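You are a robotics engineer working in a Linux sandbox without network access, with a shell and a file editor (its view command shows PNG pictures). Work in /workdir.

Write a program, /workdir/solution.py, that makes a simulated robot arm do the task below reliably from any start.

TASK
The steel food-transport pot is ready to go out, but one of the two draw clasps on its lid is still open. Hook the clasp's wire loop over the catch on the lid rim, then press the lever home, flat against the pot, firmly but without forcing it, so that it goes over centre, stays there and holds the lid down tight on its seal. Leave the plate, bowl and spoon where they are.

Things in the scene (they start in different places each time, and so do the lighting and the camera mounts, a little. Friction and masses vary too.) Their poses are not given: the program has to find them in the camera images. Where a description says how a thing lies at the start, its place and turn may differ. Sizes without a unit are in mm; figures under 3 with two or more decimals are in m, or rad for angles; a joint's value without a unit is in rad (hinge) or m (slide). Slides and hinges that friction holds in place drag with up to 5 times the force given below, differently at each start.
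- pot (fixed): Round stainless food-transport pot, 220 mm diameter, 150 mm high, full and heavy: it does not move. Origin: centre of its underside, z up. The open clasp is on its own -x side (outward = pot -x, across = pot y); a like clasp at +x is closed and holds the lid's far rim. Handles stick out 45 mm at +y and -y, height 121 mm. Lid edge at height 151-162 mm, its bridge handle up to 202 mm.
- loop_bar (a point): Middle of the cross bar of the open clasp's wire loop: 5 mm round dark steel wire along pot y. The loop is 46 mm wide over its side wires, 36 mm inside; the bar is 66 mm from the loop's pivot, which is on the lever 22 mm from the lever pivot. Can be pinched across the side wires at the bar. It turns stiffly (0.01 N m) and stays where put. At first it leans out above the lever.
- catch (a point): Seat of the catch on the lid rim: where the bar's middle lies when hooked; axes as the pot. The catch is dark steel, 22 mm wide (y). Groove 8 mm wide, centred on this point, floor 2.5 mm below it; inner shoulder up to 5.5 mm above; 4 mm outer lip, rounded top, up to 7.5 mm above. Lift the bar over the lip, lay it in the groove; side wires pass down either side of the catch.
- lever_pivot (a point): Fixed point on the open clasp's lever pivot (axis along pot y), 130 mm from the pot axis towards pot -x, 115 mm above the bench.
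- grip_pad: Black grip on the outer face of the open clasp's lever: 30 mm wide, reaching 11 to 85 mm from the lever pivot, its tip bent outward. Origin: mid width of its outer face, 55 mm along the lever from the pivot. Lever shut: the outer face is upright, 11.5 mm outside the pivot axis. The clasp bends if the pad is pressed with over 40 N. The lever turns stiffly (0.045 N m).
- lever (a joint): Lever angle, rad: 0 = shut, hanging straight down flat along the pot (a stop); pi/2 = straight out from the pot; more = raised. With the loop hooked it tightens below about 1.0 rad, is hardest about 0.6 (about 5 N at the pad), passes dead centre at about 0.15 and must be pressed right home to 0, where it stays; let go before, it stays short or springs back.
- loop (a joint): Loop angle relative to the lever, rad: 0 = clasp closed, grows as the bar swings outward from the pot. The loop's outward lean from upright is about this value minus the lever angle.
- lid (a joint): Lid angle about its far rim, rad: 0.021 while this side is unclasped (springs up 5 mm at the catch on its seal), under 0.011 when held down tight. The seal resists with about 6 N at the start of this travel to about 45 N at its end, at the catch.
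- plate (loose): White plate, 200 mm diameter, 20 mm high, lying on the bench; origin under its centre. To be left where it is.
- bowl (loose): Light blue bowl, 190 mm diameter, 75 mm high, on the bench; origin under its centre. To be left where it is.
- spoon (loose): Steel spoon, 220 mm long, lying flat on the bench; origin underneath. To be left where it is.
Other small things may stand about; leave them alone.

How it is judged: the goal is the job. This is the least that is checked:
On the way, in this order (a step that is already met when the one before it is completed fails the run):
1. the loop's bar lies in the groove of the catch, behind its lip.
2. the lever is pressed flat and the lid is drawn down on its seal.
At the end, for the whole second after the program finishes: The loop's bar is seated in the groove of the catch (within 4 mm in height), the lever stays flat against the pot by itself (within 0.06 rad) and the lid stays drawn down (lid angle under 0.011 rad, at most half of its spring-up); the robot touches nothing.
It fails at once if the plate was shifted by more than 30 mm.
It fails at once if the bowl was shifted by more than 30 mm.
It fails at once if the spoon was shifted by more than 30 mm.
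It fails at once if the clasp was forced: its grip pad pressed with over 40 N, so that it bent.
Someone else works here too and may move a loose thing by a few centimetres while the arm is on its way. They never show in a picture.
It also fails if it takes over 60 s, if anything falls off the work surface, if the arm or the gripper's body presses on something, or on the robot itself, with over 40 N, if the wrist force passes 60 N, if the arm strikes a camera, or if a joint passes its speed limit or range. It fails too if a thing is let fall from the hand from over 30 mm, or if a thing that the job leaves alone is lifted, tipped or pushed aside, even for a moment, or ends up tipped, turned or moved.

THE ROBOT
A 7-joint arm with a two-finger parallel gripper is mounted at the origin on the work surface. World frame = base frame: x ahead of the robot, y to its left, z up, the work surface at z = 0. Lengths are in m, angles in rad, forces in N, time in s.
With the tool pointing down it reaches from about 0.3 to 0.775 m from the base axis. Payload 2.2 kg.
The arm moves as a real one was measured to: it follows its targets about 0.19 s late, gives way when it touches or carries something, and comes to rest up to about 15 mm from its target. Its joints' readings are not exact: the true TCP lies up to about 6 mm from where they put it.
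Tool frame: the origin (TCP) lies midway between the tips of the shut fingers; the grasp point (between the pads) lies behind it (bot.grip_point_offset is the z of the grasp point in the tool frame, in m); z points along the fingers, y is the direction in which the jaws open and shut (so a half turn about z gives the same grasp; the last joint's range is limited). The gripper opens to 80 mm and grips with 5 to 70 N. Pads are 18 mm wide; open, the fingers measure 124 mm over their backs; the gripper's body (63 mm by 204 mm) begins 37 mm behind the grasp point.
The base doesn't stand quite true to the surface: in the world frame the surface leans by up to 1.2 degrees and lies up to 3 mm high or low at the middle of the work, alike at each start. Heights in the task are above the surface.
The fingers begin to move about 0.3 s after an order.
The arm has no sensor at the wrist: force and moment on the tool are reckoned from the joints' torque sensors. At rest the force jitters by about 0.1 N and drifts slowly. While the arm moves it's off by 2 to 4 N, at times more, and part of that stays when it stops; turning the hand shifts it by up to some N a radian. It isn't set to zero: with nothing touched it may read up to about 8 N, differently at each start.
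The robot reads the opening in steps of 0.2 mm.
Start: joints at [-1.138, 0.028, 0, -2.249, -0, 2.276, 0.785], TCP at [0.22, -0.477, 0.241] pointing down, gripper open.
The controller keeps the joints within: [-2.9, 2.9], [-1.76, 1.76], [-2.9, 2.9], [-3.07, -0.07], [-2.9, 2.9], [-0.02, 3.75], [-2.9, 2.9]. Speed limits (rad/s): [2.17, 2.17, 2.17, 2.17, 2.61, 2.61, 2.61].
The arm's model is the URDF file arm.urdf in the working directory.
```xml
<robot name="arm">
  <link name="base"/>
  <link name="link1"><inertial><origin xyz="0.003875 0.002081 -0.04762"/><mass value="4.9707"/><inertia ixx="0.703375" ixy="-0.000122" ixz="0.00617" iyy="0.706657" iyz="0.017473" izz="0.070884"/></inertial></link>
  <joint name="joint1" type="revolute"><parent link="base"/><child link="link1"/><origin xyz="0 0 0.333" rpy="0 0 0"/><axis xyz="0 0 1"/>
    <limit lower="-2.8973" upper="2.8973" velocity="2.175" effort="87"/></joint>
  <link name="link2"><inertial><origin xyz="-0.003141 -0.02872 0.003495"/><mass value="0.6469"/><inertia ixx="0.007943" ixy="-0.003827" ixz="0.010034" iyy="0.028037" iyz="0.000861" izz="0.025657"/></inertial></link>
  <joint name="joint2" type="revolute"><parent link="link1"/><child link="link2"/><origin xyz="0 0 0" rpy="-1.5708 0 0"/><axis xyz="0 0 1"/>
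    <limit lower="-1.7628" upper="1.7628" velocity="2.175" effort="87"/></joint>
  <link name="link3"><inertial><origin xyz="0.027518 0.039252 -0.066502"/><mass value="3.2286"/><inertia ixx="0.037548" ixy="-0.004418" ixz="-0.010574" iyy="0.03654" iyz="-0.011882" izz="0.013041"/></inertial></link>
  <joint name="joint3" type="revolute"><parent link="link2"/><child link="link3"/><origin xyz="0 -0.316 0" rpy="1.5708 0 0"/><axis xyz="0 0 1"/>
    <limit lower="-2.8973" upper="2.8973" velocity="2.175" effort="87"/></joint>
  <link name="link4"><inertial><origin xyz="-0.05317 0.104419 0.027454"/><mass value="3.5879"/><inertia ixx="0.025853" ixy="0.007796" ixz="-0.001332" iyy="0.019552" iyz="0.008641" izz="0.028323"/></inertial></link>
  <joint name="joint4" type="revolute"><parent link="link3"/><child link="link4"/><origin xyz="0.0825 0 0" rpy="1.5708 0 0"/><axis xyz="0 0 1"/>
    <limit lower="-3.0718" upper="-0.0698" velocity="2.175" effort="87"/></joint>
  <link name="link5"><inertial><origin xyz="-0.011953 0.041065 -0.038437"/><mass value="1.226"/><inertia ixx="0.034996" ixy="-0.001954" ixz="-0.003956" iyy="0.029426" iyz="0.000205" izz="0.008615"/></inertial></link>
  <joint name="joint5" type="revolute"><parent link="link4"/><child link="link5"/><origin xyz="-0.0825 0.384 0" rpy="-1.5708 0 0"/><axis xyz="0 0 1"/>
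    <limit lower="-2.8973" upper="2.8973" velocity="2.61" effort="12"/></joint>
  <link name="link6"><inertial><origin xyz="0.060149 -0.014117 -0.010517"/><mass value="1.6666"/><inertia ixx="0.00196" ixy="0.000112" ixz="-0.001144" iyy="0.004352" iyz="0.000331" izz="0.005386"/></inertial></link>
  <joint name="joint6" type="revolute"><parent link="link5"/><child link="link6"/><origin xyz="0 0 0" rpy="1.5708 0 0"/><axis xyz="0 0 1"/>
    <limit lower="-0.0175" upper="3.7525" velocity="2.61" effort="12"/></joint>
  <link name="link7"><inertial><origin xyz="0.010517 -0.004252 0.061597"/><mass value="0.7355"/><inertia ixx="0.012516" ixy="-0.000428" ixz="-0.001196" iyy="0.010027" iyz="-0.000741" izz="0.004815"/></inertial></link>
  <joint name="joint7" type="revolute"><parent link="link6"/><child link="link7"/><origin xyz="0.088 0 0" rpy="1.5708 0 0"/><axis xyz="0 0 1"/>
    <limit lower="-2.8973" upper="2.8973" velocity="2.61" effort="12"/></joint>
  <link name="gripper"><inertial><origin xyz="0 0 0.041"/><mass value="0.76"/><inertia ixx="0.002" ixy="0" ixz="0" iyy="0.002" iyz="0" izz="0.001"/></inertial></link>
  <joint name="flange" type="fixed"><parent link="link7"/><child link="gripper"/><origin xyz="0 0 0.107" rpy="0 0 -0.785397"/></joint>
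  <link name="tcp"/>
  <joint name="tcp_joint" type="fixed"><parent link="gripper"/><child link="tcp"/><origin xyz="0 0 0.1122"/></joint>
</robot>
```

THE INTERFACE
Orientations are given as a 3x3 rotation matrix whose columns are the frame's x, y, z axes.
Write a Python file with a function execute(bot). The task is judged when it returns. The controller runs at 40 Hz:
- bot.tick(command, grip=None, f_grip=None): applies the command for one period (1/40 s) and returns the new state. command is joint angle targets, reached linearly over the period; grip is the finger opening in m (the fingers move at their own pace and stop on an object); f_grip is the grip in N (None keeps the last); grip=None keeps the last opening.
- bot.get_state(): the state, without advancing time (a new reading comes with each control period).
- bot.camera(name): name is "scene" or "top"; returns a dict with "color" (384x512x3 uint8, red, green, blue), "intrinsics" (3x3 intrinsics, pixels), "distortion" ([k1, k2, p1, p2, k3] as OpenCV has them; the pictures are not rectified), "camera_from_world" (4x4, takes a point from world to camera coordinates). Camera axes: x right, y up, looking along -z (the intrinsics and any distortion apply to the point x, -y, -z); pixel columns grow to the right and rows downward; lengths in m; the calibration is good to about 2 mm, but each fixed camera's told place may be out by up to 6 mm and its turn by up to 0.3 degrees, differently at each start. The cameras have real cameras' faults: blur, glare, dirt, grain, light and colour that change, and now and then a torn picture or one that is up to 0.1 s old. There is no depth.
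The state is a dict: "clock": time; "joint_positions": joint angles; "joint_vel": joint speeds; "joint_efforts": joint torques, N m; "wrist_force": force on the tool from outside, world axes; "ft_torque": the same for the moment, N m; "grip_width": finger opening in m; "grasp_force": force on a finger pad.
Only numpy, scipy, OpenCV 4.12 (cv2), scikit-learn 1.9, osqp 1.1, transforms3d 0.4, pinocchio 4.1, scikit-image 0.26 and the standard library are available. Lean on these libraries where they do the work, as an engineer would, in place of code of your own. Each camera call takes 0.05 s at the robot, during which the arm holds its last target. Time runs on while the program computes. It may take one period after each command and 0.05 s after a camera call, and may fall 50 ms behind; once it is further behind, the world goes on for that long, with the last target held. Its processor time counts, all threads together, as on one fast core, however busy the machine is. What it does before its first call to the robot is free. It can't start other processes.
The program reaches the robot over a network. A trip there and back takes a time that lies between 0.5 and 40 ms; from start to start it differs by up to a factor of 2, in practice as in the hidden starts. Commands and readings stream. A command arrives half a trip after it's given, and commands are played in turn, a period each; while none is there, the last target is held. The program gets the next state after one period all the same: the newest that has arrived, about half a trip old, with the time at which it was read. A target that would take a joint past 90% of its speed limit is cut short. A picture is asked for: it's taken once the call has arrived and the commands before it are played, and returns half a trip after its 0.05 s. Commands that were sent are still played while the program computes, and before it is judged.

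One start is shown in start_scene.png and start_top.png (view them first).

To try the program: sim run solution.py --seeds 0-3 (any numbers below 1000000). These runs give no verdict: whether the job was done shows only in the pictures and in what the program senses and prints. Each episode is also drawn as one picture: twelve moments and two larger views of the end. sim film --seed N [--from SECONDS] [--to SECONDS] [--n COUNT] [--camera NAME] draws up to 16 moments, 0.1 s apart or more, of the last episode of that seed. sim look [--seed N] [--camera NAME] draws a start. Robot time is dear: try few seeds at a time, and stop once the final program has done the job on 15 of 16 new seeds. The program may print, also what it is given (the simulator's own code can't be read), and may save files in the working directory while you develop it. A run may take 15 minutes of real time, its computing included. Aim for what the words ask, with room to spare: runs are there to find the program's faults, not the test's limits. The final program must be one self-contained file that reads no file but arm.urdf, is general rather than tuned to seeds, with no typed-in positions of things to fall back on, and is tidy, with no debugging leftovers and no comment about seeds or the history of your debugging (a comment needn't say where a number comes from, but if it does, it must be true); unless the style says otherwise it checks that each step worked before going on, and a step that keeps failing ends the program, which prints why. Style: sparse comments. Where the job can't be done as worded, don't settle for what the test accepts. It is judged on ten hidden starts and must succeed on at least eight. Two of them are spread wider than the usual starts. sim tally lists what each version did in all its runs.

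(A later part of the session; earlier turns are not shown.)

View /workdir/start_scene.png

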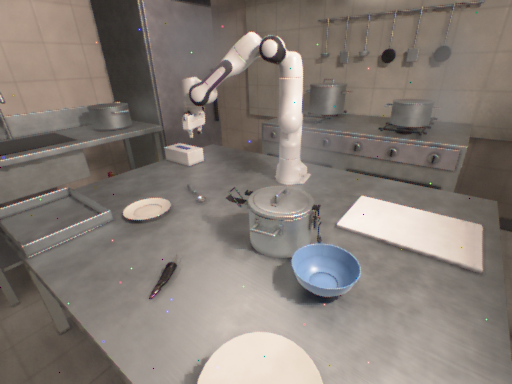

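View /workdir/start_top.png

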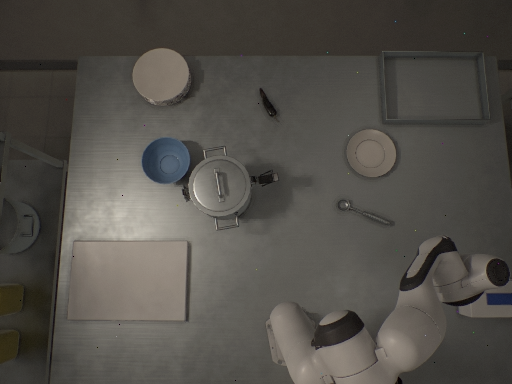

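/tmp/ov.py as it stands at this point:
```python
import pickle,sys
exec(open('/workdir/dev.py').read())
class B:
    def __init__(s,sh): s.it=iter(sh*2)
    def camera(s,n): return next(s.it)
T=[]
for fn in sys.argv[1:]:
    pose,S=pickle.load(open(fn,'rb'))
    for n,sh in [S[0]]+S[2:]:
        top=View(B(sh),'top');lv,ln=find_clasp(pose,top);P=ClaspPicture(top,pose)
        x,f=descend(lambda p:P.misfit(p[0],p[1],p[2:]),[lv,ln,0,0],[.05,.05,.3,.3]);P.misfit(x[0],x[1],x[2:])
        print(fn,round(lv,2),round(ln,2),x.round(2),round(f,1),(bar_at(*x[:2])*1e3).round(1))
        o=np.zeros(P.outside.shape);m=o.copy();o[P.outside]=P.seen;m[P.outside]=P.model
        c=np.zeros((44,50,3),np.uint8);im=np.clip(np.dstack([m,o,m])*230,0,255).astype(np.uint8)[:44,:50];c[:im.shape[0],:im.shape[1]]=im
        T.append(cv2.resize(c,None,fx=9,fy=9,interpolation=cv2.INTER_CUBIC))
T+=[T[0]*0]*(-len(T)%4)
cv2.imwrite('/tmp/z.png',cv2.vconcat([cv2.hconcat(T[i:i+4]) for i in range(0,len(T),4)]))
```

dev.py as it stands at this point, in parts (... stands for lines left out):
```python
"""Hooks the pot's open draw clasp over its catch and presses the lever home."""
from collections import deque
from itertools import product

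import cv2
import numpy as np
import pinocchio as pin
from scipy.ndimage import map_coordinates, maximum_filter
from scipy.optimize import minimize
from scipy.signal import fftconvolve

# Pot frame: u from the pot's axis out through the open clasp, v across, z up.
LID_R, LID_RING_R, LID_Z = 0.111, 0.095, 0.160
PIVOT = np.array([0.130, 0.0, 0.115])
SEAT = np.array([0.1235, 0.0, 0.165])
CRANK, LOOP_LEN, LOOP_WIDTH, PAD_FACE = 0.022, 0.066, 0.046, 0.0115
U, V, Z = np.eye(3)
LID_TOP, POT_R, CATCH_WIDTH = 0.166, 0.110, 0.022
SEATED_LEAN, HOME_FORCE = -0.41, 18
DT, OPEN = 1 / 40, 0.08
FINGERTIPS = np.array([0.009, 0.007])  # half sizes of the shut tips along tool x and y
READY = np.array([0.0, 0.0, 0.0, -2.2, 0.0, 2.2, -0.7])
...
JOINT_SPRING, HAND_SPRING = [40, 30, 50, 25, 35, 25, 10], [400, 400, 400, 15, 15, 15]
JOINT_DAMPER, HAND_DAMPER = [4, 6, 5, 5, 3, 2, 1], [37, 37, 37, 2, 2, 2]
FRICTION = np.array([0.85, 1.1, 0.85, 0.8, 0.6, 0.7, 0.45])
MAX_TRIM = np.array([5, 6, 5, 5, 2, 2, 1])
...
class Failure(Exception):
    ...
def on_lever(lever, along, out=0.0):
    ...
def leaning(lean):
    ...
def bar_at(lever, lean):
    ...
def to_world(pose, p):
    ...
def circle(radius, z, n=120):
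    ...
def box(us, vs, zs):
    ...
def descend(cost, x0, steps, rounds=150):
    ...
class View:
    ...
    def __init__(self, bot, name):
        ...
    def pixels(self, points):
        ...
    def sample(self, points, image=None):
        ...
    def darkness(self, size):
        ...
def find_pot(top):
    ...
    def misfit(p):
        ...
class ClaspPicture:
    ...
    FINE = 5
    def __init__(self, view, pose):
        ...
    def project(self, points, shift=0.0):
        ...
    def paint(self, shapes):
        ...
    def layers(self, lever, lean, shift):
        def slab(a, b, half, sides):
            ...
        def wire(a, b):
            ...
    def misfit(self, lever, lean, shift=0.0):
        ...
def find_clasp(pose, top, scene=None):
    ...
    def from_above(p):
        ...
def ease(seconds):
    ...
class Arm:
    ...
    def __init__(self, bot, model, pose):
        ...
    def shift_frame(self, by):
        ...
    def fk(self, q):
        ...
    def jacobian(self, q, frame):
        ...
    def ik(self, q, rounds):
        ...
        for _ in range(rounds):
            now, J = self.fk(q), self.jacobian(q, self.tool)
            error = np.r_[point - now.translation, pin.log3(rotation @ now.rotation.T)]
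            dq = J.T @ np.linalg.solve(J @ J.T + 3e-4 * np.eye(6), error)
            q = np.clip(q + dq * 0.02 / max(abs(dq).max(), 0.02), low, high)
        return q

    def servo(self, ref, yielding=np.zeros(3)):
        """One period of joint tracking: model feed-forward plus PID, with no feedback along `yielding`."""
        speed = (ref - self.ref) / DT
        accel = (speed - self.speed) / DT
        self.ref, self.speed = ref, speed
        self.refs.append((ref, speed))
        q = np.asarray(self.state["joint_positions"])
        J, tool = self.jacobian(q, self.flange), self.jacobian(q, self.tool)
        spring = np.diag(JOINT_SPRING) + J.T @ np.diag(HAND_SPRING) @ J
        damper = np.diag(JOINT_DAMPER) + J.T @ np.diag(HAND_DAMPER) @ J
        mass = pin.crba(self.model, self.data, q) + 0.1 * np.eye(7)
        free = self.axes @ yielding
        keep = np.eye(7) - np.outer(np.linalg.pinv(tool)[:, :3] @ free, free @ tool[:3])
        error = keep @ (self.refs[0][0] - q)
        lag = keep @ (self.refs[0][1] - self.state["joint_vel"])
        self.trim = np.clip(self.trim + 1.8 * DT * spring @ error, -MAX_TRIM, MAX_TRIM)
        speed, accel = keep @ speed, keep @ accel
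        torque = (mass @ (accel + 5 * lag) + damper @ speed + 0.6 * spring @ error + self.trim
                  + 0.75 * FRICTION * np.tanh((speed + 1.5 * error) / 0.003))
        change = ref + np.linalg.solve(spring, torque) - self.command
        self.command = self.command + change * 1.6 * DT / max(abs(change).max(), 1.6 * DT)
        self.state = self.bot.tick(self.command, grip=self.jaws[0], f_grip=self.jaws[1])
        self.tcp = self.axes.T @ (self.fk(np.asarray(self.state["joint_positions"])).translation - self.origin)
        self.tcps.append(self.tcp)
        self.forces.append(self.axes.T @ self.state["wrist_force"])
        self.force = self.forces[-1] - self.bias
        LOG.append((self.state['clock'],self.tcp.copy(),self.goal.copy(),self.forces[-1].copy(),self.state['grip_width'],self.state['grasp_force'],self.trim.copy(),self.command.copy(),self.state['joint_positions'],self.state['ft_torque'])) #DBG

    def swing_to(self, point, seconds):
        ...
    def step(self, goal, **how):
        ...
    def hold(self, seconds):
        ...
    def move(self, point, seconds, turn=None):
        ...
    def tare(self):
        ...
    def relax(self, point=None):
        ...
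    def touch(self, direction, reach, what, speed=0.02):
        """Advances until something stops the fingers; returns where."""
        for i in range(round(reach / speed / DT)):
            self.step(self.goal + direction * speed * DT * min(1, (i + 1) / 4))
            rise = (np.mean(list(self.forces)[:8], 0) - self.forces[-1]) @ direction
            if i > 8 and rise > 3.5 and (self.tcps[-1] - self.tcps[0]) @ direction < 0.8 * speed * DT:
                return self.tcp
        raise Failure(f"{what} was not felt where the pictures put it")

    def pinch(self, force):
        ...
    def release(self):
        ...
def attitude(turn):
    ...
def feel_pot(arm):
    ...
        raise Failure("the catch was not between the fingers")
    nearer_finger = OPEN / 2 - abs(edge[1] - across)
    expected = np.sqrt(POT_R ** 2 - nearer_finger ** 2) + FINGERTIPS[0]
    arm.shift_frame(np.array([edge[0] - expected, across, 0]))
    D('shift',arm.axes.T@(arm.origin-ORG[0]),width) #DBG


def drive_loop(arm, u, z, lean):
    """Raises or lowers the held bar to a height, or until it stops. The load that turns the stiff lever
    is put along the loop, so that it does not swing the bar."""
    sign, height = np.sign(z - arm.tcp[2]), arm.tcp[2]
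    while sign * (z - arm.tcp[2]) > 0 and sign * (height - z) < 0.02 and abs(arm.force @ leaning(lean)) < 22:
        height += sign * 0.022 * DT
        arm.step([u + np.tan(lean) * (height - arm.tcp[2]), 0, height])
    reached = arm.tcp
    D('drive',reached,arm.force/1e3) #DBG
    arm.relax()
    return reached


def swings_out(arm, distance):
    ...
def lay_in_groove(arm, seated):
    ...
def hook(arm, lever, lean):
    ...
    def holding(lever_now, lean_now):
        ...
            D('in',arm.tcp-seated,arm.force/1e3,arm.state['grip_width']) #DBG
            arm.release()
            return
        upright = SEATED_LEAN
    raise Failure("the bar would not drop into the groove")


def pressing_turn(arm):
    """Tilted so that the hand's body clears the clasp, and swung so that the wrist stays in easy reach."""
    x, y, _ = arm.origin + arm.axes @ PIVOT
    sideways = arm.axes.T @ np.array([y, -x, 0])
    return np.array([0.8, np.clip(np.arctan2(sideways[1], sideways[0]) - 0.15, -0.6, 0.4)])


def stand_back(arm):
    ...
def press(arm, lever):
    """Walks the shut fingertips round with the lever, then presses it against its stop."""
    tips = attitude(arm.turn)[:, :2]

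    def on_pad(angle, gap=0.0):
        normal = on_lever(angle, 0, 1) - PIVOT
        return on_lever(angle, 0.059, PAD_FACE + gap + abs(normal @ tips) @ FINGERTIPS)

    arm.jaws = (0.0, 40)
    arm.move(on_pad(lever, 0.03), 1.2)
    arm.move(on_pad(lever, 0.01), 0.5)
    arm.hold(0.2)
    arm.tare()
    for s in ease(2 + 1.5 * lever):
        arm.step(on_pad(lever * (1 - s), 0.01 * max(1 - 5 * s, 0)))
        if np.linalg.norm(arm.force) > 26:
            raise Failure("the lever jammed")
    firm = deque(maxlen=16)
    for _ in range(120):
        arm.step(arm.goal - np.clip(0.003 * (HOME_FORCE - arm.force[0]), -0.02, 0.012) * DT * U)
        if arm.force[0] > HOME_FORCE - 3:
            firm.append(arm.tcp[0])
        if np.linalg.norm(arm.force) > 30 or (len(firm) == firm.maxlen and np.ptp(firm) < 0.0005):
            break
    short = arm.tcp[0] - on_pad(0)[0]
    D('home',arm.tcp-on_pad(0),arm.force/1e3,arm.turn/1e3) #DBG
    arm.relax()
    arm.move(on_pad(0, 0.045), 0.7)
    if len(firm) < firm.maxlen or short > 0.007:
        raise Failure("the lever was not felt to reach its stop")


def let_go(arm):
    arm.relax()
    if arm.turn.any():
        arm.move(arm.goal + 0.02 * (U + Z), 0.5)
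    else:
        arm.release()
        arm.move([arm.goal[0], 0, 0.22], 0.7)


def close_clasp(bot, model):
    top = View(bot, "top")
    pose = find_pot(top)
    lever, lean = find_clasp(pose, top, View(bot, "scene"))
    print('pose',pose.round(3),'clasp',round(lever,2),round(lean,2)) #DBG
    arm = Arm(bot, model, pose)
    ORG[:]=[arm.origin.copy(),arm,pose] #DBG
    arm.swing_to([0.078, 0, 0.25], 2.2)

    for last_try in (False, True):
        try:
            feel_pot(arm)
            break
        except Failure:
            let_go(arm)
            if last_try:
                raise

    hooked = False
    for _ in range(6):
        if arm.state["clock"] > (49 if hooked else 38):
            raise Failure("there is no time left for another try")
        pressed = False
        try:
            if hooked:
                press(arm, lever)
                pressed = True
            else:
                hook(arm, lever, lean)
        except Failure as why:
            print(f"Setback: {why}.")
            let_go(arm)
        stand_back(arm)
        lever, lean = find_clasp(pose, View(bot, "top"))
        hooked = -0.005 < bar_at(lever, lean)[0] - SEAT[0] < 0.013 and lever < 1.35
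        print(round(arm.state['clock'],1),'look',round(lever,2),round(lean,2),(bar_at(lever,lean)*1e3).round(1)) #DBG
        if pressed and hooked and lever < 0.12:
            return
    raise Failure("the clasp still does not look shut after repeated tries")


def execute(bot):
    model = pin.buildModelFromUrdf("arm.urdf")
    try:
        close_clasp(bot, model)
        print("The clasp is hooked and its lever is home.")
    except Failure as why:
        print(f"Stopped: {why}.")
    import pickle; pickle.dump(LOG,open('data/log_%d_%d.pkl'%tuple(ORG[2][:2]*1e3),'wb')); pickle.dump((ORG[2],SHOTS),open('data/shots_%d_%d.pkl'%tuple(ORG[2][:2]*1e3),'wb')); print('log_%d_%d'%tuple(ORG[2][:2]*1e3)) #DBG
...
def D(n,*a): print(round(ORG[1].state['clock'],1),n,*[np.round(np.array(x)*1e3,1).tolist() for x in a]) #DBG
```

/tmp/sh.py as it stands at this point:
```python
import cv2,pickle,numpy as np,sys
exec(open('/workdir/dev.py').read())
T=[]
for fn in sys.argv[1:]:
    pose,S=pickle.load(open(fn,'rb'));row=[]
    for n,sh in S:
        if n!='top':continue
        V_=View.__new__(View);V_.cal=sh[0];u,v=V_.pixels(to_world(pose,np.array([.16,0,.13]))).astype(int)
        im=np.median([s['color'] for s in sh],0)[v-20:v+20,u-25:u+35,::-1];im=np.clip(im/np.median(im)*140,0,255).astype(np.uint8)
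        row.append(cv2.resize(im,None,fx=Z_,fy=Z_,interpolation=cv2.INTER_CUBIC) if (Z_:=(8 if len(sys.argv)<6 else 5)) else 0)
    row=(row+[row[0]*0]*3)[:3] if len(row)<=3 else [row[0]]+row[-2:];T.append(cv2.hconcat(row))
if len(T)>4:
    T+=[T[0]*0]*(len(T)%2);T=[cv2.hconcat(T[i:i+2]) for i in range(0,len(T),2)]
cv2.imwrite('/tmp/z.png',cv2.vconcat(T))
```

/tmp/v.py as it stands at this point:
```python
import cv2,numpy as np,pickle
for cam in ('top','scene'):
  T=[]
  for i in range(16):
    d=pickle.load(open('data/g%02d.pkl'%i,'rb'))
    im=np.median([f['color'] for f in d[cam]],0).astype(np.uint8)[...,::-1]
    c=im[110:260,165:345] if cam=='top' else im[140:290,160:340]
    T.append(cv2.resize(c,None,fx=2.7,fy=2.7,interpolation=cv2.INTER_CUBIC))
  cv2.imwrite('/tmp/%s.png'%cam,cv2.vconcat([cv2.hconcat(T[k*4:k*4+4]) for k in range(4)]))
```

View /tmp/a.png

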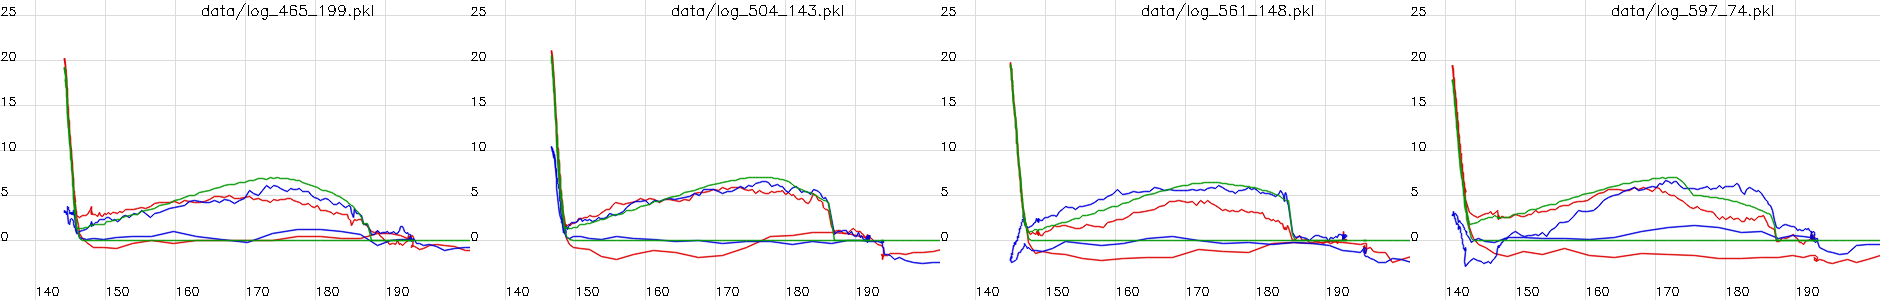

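```bash
cd /workdir; python - <<'E'
v=open('dev.py').read()
def rep(a,b):
    global v
    assert v.count(a)==1,a
    v=v.replace(a,b)
a=v.index('def drive_loop');b=v.index('def pressing_turn')
v=v[:a]+'''def lift_bar(arm, z):
    height = arm.tcp[2]
    if height > z - 0.0015:
        return
    while arm.tcp[2] < z - 0.0015:
        height += 0.025 * DT
        arm.step([arm.goal[0], 0, height])
        if arm.force[2] < -25 or height > z + 0.025:
            raise Failure("the bar could not be lifted above the lip")
    D('lift',arm.tcp,arm.force/1e3) #DBG
    arm.relax()


def lower_bar(arm, u, z):
    """Lowers the bar to a height or until it stops. The stiff lever resists along the slanting loop,
    so the hand adds the matching outward force."""
    height = arm.tcp[2]
    while arm.tcp[2] > z and height > z - 0.02 and arm.force[2] < 21:
        height -= 0.022 * DT
        arm.step([u, 0, height], push=np.clip(0.3 * arm.force[2], 0, 5) * U)
    D('lower',arm.tcp,arm.force/1e3) #DBG
    arm.relax()


def held_by_lip(arm):
    """Whether the bar resists a light pull before it has swung out further than the groove allows."""
    start = arm.tcp
    for _ in range(60):
        arm.step(arm.goal + 0.014 * DT * leaning(SEATED_LEAN + np.pi / 2))
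        held = arm.force[0] < -9
        if held or arm.tcp[0] - start[0] > 0.0047:
            break
    D('pull',arm.tcp-start,arm.force/1e3) #DBG
    arm.relax(arm.tcp - 0.0015 * U if held else None)
    return held


def lay_in_groove(arm, seated):
    """Lowers the bar, and edges it outward off the shoulder until it sinks and the lip holds it."""
    u = arm.goal[0]
    for _ in range(3):
        lower_bar(arm, u, seated[2] - 0.003)
        depth = arm.tcp[2] - seated[2]
        if held_by_lip(arm):
            if arm.tcp[2] > seated[2] + 0.004:
                lower_bar(arm, arm.tcp[0] - 0.001, seated[2] - 0.003)
            return arm.tcp[2] < seated[2] + 0.008
        if depth < 0.003:
            break
        u = arm.tcp[0] - 0.001
    return False


def hook(arm, lever, lean):
    """Pinches the loop at its bar, swings it over the lip and lays it in the groove."""
    def holding(lever_now, lean_now):
        # The loop turns in the pads about a point a little below the bar.
        return bar_at(lever_now, lean_now) - 0.004 * (leaning(lean_now) - leaning(lean)) - 0.0095 * Z

    arm.jaws = (OPEN, 20)
    if arm.turn.any():
        arm.move(holding(lever, lean) + 0.045 * Z, 1.5, turn=(0, 0))
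    arm.move(holding(lever, lean), 0.9)
    arm.hold(0.15)
    arm.tare()
    if abs(arm.pinch(20) - LOOP_WIDTH) > 0.004:
        raise Failure("the loop was not between the fingers")
    D('pinch',arm.tcp,arm.state['grip_width']) #DBG
    raised, upright = max(lever, 1.9), -0.08
    for s in ease(1.2 + 0.8 * (raised - lever)):
        arm.step(holding(lever + s * (raised - lever), lean + s * (upright - lean)))
    arm.hold(0.1)
    lift_bar(arm, holding(1.87, upright)[2])
    over = holding(raised, SEATED_LEAN)
    seated = over + SEAT - bar_at(raised, SEATED_LEAN)
    D('seated',seated,arm.tcp-holding(raised,upright)) #DBG
    for inward in (0.001, 0.006):
        lift_bar(arm, over[2] + 0.002)
        start, end = arm.goal, np.array([seated[0] - inward, 0, over[2] + 0.001])
        for s in ease(0.9):
            arm.step(start + s * (end - start) + 0.004 * s * (1 - s) * Z)
        arm.jaws = (0.0, 30)
        arm.hold(0.1)
        arm.relax(np.array([end[0], 0, arm.tcp[2]]))
        D('over',arm.tcp-seated,arm.force/1e3) #DBG
        if lay_in_groove(arm, seated):
            D('in',arm.tcp-seated,arm.force/1e3,arm.state['grip_width']) #DBG
            arm.release()
            return
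    raise Failure("the bar would not drop into the groove")


'''+v[b:]
rep("def servo(self, ref, yielding=np.zeros(3)):","def servo(self, ref, yielding=np.zeros(3), push=np.zeros(3)):")
rep("/ 0.003))\n","/ 0.003) + tool[:3].T @ self.axes @ push)\n")
rep('''            if i > 8 and rise > 3.5 and (self''','''            felt = rise > 3.5 or self.state["grasp_force"] > 1.2
            if i > 8 and felt and (self''')
a=v.index('    for s in ease(2 + 1.5 * lever)');b=v.index('def let_go')
v=v[:a]+'''    loads = []
    for s in ease(2 + 1.5 * lever):
        arm.step(on_pad(lever * (1 - s), 0.01 * max(1 - 5 * s, 0)))
        loads.append(2 * arm.state["grasp_force"])
        if np.linalg.norm(arm.force) > 26:
            raise Failure("the lever jammed")
    firm = deque(maxlen=16)
    for _ in range(120):
        arm.step(arm.goal - np.clip(0.003 * (HOME_FORCE - arm.force[0]), -0.02, 0.012) * DT * U)
        if arm.force[0] > HOME_FORCE - 3:
            firm.append(arm.tcp[0])
        if np.linalg.norm(arm.force) > 30 or (len(firm) == firm.maxlen and np.ptp(firm) < 0.0005):
            break
    short = arm.tcp[0] - on_pad(0)[0]
    loads = median_filter(loads, 15)
    eased = (np.maximum.accumulate(loads) - loads).max()
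    D('home',arm.tcp-on_pad(0),arm.force/1e3,arm.turn/1e3,eased/1e3) #DBG
    if len(firm) < firm.maxlen or short > 0.005:
        raise Failure("the lever was not felt to reach its stop")
    if lever > 0.7 and eased < 2:
        raise Failure("the lever was not felt to draw the lid down and go over centre")
    arm.relax()
    arm.move(on_pad(0, 0.045), 0.7)


'''+v[b:]
rep("map_coordinates, maximum_filter","map_coordinates, maximum_filter, median_filter")
rep("arm.move(arm.goal + 0.02 * (U + Z), 0.5)","arm.move(arm.goal + 0.04 * U + 0.01 * Z, 0.7)")
a=v.index('    hooked = False\n');b=v.index('def execute')
v=v[:a]+'''    hooked, trouble = False, None
    for _ in range(6):
        if arm.state["clock"] > (48 if hooked else 38):
            break
        home = False
        try:
            if hooked:
                press(arm, lever)
                home = True
            else:
                hook(arm, lever, lean)
                hooked = True
        except Failure as why:
            trouble = why
            print(f"Setback: {why}.")
            let_go(arm)
        stand_back(arm)
        lever, lean = find_clasp(pose, View(bot, "top"))
        print(round(arm.state['clock'],1),'look',round(lever,2),round(lean,2),(bar_at(lever,lean)*1e3).round(1)) #DBG
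        if hooked and (bar_at(lever, lean)[0] > SEAT[0] + 0.022 or lever > 1.5):
            hooked, trouble = False, "the loop was seen standing off the catch"
        elif home and lever > 0.2:
            trouble = "the lever was seen standing off the pot"
        elif home:
            return
    raise Failure(f"out of time or tries; last, {trouble or 'the work went too slowly'}")


'''+v[b:]
open('dev.py','w').write(v)
E
mkdir -p old; mv data/shots_* data/log_* old; sim run dev.py --seeds 1,3,5,6,7,8 | grep -v drawn
```

```text
seed 1: ran (32.86 s, 0.72 s of it while the program computed)
  peaks (forces smoothed over 0.04 s; joint_speed as a share of its limit): {'wrist_N': 24.88, 'joint_speed': 0.61}
  printed:
    pose [0.561 0.148 5.14 ] clasp 1.79 0.45
    9.7 shift [15.3, 2.4, 2.9] 22.5
    11.6 pinch [179.7, 0.8, 170.1] 44.9
    13.0 seated [126.8, 0.0, 155.4] [0.4, 0.4, -0.4]
    14.4 over [-0.8, 0.1, 18.2] [2.3, 0.9, -0.6]
    15.6 lower [125.3, -0.1, 160.7] [-7.4, -7.4, 21.6]
    16.8 pull [0.6, 0.0, 0.2] [-9.3, -2.1, -2.7]
    17.9 lower [125.3, 0.1, 160.6] [-7.5, -8.8, 21.2]
    18.3 in [-1.7, 0.0, 5.9] [0.6, -0.4, 0.5] 44.7
    20.9 look 0.94 -0.26 [130.7   0.  165.7]
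    28.5 home [-5.6, 0.2, -1.8] [19.2, 1.9, -4.9] [0.8, -0.6] 5.1
    31.0 look -0.1 -0.04 [125.3   0.  159. ]
    The clasp is hooked and its lever is home.
    log_561_148
seed 3: ran (33.7 s, 0.78 s of it while the program computed)
  peaks (forces smoothed over 0.04 s; joint_speed as a share of its limit): {'wrist_N': 21.71, 'joint_speed': 0.5}
  printed:
    pose [0.466 0.199 4.856] clasp 1.52 0.58
    10.5 shift [0.8, 2.6, 3.4] 22.2
    12.4 pinch [189.0, -0.1, 158.9] 45.3
    14.4 lift [149.1, -0.2, 175.9] [2.7, 2.8, -9.6]
    14.8 seated [127.3, 0.0, 155.2] [1.3, -0.3, 1.2]
    16.2 over [0.2, 0.0, 18.5] [4.2, 0.7, 2.9]
    17.5 lower [128.1, -0.2, 155.4] [-2.6, -5.5, 21.6]
    18.9 pull [3.1, 0.1, 1.0] [-9.3, 4.3, -4.5]
    19.3 in [3.6, -0.2, 1.5] [-0.2, 3.0, 0.7] 45.1
    21.8 look 1.05 -0.17 [138.1   0.  169.1]
    29.4 home [-4.5, 0.4, -0.7] [19.2, -1.6, 2.3] [0.8, -0.2] 5.4
    31.9 look 0.12 -0.03 [130.4   0.  159.1]
    The clasp is hooked and its lever is home.
    log_465_199
seed 5: ran (33.13 s, 0.68 s of it while the program computed)
  peaks (forces smoothed over 0.04 s; joint_speed as a share of its limit): {'wrist_N': 23.52, 'joint_speed': 0.49}
  printed:
    pose [0.631 0.058 4.602] clasp 1.51 0.58
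    10.3 shift [4.1, 3.5, 2.9] 22.2
    12.2 pinch [188.3, -0.1, 159.0] 45.3
    13.8 seated [127.3, 0.0, 155.2] [1.3, 0.1, -1.3]
    15.2 over [0.2, 0.0, 21.1] [3.9, -1.0, -2.1]
    16.8 lower [127.3, -0.2, 154.8] [-0.7, -7.7, 21.5]
    18.3 pull [3.1, 0.1, 1.1] [-9.4, 1.1, -7.1]
    18.7 in [2.8, -0.2, 1.2] [-0.6, -0.3, -1.8] 45.1
    21.2 look 0.99 -0.25 [132.1   0.  166.9]
    28.9 home [-3.9, 0.1, -1.0] [18.4, -1.9, 1.2] [0.8, -0.2] 5.6
    31.4 look 0.11 0.08 [137.9   0.  158.9]
    The clasp is hooked and its lever is home.
    log_630_57
seed 6: ran (43.92 s, 0.96 s of it while the program computed)
  peaks (forces smoothed over 0.04 s; joint_speed as a share of its limit): {'wrist_N': 22.94, 'joint_speed': 0.49}
  printed:
    pose [0.617 0.131 4.739] clasp 1.5 0.72
    10.3 shift [3.9, -4.6, 2.8] 22.0
    Setback: the loop was not between the fingers.
    16.2 look 1.68 0.39 [177.3   0.  178.3]
    20.0 pinch [178.4, -2.5, 168.3] 45.1
    21.9 lift [148.4, -0.7, 176.6] [2.9, -1.5, -8.5]
    22.3 seated [126.6, 0.0, 155.5] [0.4, -0.8, 1.4]
    23.7 over [1.2, 0.0, 18.0] [3.9, 1.2, 0.1]
    25.1 lower [127.8, -0.0, 158.7] [1.4, -4.6, 21.3]
    26.3 pull [4.9, -0.0, 2.2] [-2.7, -0.7, 0.8]
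    27.6 lower [133.9, -0.3, 152.3] [-4.2, -2.2, 10.7]
    28.9 pull [3.1, -0.2, 1.2] [-9.5, 2.2, -6.5]
    29.3 in [9.3, -0.4, -2.7] [-1.1, 0.8, -1.9] 45.1
    31.9 look 1.0 -0.32 [128.1   0.  165.9]
    39.6 home [-4.9, -0.9, -1.4] [18.4, -5.7, -2.3] [0.8, -0.2] 5.8
    42.1 look 0.04 -0.76 [ 85.6   0.  141.1]
    The clasp is hooked and its lever is home.
    log_616_130
seed 7: ran (32.89 s, 0.74 s of it while the program computed)
  peaks (forces smoothed over 0.04 s; joint_speed as a share of its limit): {'wrist_N': 23.41, 'joint_speed': 0.54}
  printed:
    pose [0.454 0.076 4.557] clasp 1.61 0.65
    10.2 shift [3.6, 1.7, 4.0] 22.2
    12.1 pinch [192.5, -0.5, 158.1] 45.3
    13.7 seated [127.5, 0.0, 155.0] [1.7, -0.2, -1.3]
    15.1 over [0.9, -0.0, 20.5] [8.2, -0.3, -2.4]
    16.5 lower [128.8, -0.1, 154.6] [2.9, -8.9, 21.6]
    17.9 pull [3.1, 0.1, 0.9] [-9.3, 1.7, -8.3]
    18.3 in [4.1, -0.3, 0.7] [0.8, 0.1, -1.9] 45.1
    20.9 look 1.08 -0.29 [130.5   0.  167.8]
    28.6 home [-4.7, 0.7, -1.1] [19.2, -2.5, 2.4] [0.8, -0.1] 4.9
    31.1 look 0.11 -0.03 [130.3   0.  159.1]
    The clasp is hooked and its lever is home.
    log_454_76
seed 8: ran (32.77 s, 0.75 s of it while the program computed)
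  peaks (forces smoothed over 0.04 s; joint_speed as a share of its limit): {'wrist_N': 23.38, 'joint_speed': 0.61}
  printed:
    pose [0.481 0.08  5.035] clasp 1.82 0.27
    10.3 shift [2.6, 2.6, 3.8] 22.0
    12.2 pinch [169.2, -0.2, 174.2] 45.3
    13.5 seated [126.2, 0.0, 155.7] [0.9, -0.1, -2.0]
    14.9 over [0.7, -0.1, 17.6] [5.4, 1.9, -2.8]
    16.4 lower [126.9, -0.2, 154.9] [-1.8, -5.2, 21.2]
    17.9 pull [3.1, 0.2, 1.0] [-9.1, 1.8, -6.5]
    18.3 in [3.6, -0.0, 0.5] [-0.1, 0.5, -0.8] 45.1
    20.9 look 1.0 -0.29 [129.5   0.  166.3]
    28.5 home [-3.7, -0.1, -1.4] [19.8, 1.1, -2.9] [0.8, -0.6] 5.5
    31.0 look -0.76 0.26 [131.6   0.  162.9]
    The clasp is hooked and its lever is home.
    log_481_79
6 run
```

```bash
cd /workdir; python /tmp/ov.py data/shots_616_130.pkl data/shots_481_79.pkl data/shots_630_57.pkl; cp /tmp/z.png /tmp/a.png; python /tmp/sh.py data/shots_*; python -c "
import pickle,cv2,numpy as np
p,S=pickle.load(open('data/shots_616_130.pkl','rb'))
I=[s['color'][110:225,190:320,::-1] for s in S[0][1]];I.append(np.median(I,0).astype(np.uint8));I=[cv2.resize(i,None,fx=4.5,fy=4.5,interpolation=cv2.INTER_CUBIC) for i in I]
cv2.imwrite('/tmp/b.png',cv2.vconcat([cv2.hconcat(I[:3]),cv2.hconcat(I[3:])]))"
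```

View /tmp/a.png

View /tmp/b.png

View /tmp/z.png

```text
data/shots_616_130.pkl 1.49 0.72 [ 1.67  0.37 -0.88  1.38] 19.4 [175.8   0.  178.6]
data/shots_616_130.pkl 1.68 0.39 [ 1.78  0.37 -0.46  1.87] 17.9 [175.6   0.  181. ]
data/shots_616_130.pkl 1.0 -0.32 [ 1.06 -0.3  -0.08  2.04] 12.3 [129.3   0.  167.1]
data/shots_616_130.pkl 0.04 -0.76 [-0.   -0.93  0.54  1.67] 18.8 [ 77.1   0.  132.4]
data/shots_481_79.pkl 1.69 0.29 [ 1.72  0.28  0.28 -0.01] 13.7 [169.9   0.  181.7]
data/shots_481_79.pkl 1.0 -0.29 [ 0.99 -0.28  0.31  0.24] 13.4 [130.1   0.  166.3]
data/shots_481_79.pkl -0.76 0.26 [-0.74  0.24  0.31  0.27] 44.6 [130.8   0.  162.9]
data/shots_630_57.pkl 1.52 0.57 [1.51 0.58 0.21 0.01] 21.4 [187.9   0.  168.9]
data/shots_630_57.pkl 0.99 -0.25 [ 1.01 -0.25 -0.39 -0.  ] 18.2 [132.1   0.  167.2]
data/shots_630_57.pkl 0.11 0.08 [ 0.12  0.08 -0.26 -0.35] 61.4 [137.7   0.  159. ]
```

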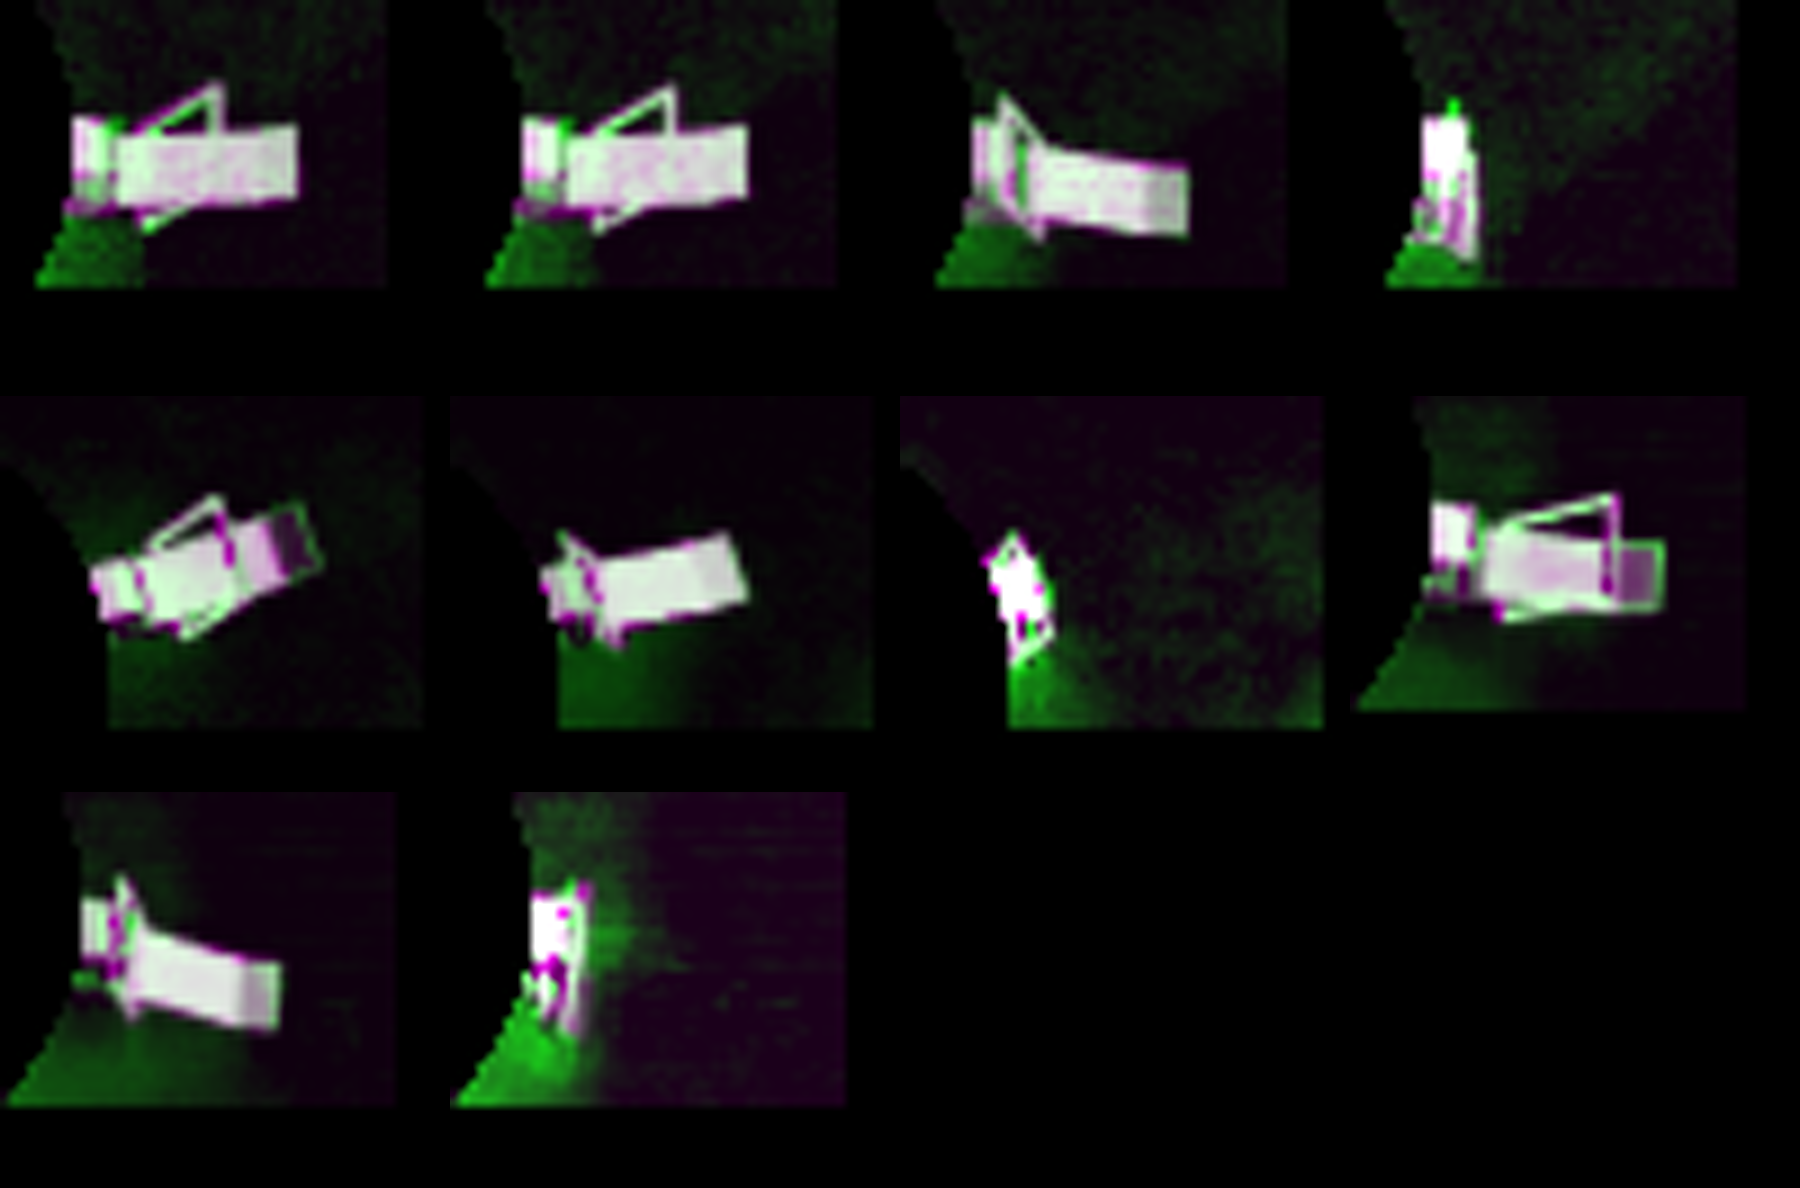

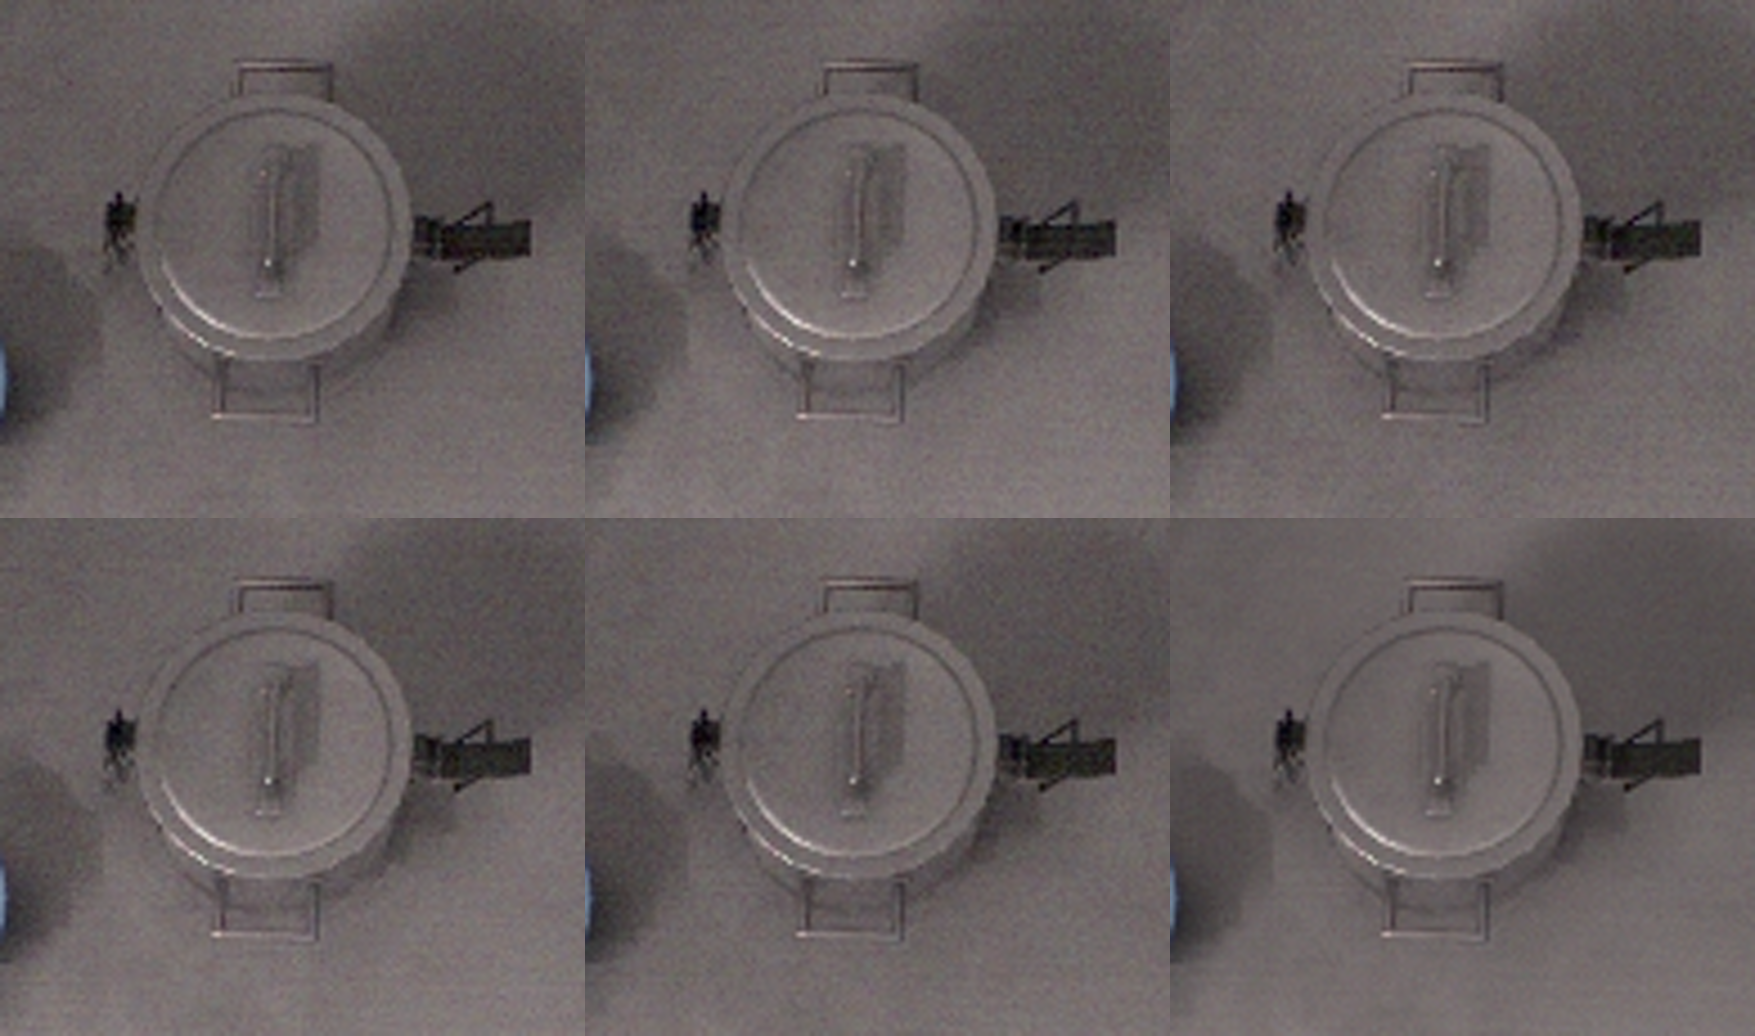

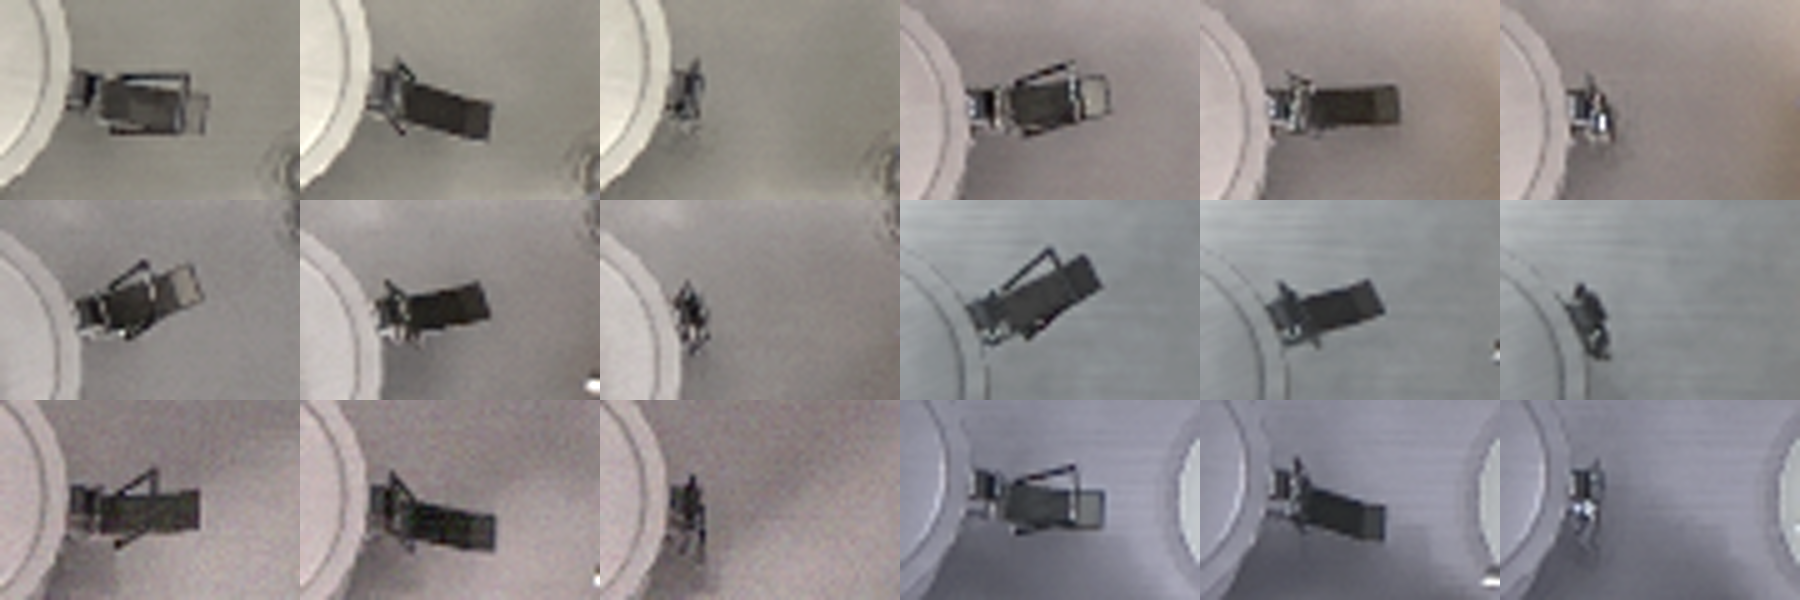

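```bash
cd /workdir; cat > /tmp/y.py <<'E'
import pickle,sys,glob
exec(open('/workdir/dev.py').read())
from scipy.ndimage import gaussian_filter1d
class B:
    def __init__(s,sh): s.it=iter(sh*2)
    def camera(s,n): return next(s.it)
truth={0:5.140+.8/56,1:4.371+.2/55,2:4.856-.15/65,3:4.425+.3/51,4:4.602-.1/65,5:4.437-.1/59,6:4.557-.5/69,7:5.035-.2/46,8:4.739-2.5/55}
np.set_printoptions(precision=2,suppress=True,linewidth=200)
for i in range(16):
    d=pickle.load(open('data/g%02d.pkl'%i,'rb'));top=View(B(d['top']),'top');pose=find_pot(top)
    t=truth.get(i,pose[2]);Y=t+np.radians(np.arange(-6,6.01,.1));P=(pose[0],pose[1],Y[:,None,None])
    def S(pts,im=None): return top.sample(to_world(P,pts),im)
    def prof(f): return gaussian_filter1d(f,3,mode='nearest')
    cues=[]
    du=np.arange(-.007,.0071,.001);w=np.exp(-(du/.006)**2)[1:-1]
    legs=0
    for u in (-.039,.039):
        for s in (-1,1):
            L=S(np.array([[(u+x,s*v,.121) for v in np.linspace(.127,.146,8)] for x in du])).mean(2)
            e=abs(L[:,2:]-L[:,:-2])@w;legs=legs+e/(e.max()+.1)
    cues.append(legs)
    br=0
    for s in (-1,1):
        L=S(np.array([[(x,s*v,.168) for v in np.linspace(.045,.06,6)] for x in np.arange(-.016,.0161,.001)])).mean(2);g=abs(L[:,2:]-L[:,:-2]);x=np.arange(-.015,.0151,.001)
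        br=br+g@np.exp(-((abs(x)-.0105)/.002)**2)
    cues.append(br)
    for us in (np.linspace(.117,.13,5),-np.linspace(.114,.12,3),-np.linspace(.117,.132,5)):
        dv=np.arange(-.016,.0161,.001);k=np.clip((.011-abs(dv))/.003,-1,1);k=np.where(k<0,k*(k[k>0].sum()/-k[k<0].sum()),k)
        L=S(np.array([[(u,v,.164 if u>0 else .16) for u in us] for v in dv])).mean(2);cues.append(-L@k)
    print(i,i in truth,'old %.2f'%np.degrees(pose[2]-t),np.array([np.degrees(Y[prof(c).argmax()]-t) for c in cues]))
E
python /tmp/y.py
```

```text
0 True old -0.71 [ 0.2  0.6 -0.7  1.9  1.9]
1 True old -0.16 [ 0.5 -2.3  0.3 -1.7 -1.8]
2 True old 0.16 [0.1 1.3 0.4 4.7 5.2]
3 True old -0.34 [-0.5 -0.4  0.5 -3.1 -2. ]
4 True old 0.09 [ 0.   0.1  0.3 -0.1  0.1]
5 True old 0.10 [-0.1  4.2  0.7 -1.1 -0.7]
6 True old 0.43 [ 0.5  4.3  0.8 -0.4  0.1]
7 True old 0.24 [-0.1 -0.1  0.3 -0.4  0.1]
8 True old -0.42 [ 0.   1.4  0.7 -1.7 -1.8]
9 False old 0.00 [-0.2 -0.5 -0.1 -0.3 -0.1]
10 False old 0.00 [ 0.1  4.5  0.  -3.1  0.5]
11 False old 0.00 [ 0.1  3.6  0.8 -2.  -1.2]
12 False old 0.00 [-0.4 -0.8 -0.5  0.1  0.3]
13 False old 0.00 [-0.3  5.1  0.  -2.8 -0.5]
14 False old 0.00 [-0.7 -2.7 -0.5  0.   0.2]
15 False old 0.00 [-0.6 -3.1  0.2 -3.7  0.1]
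```

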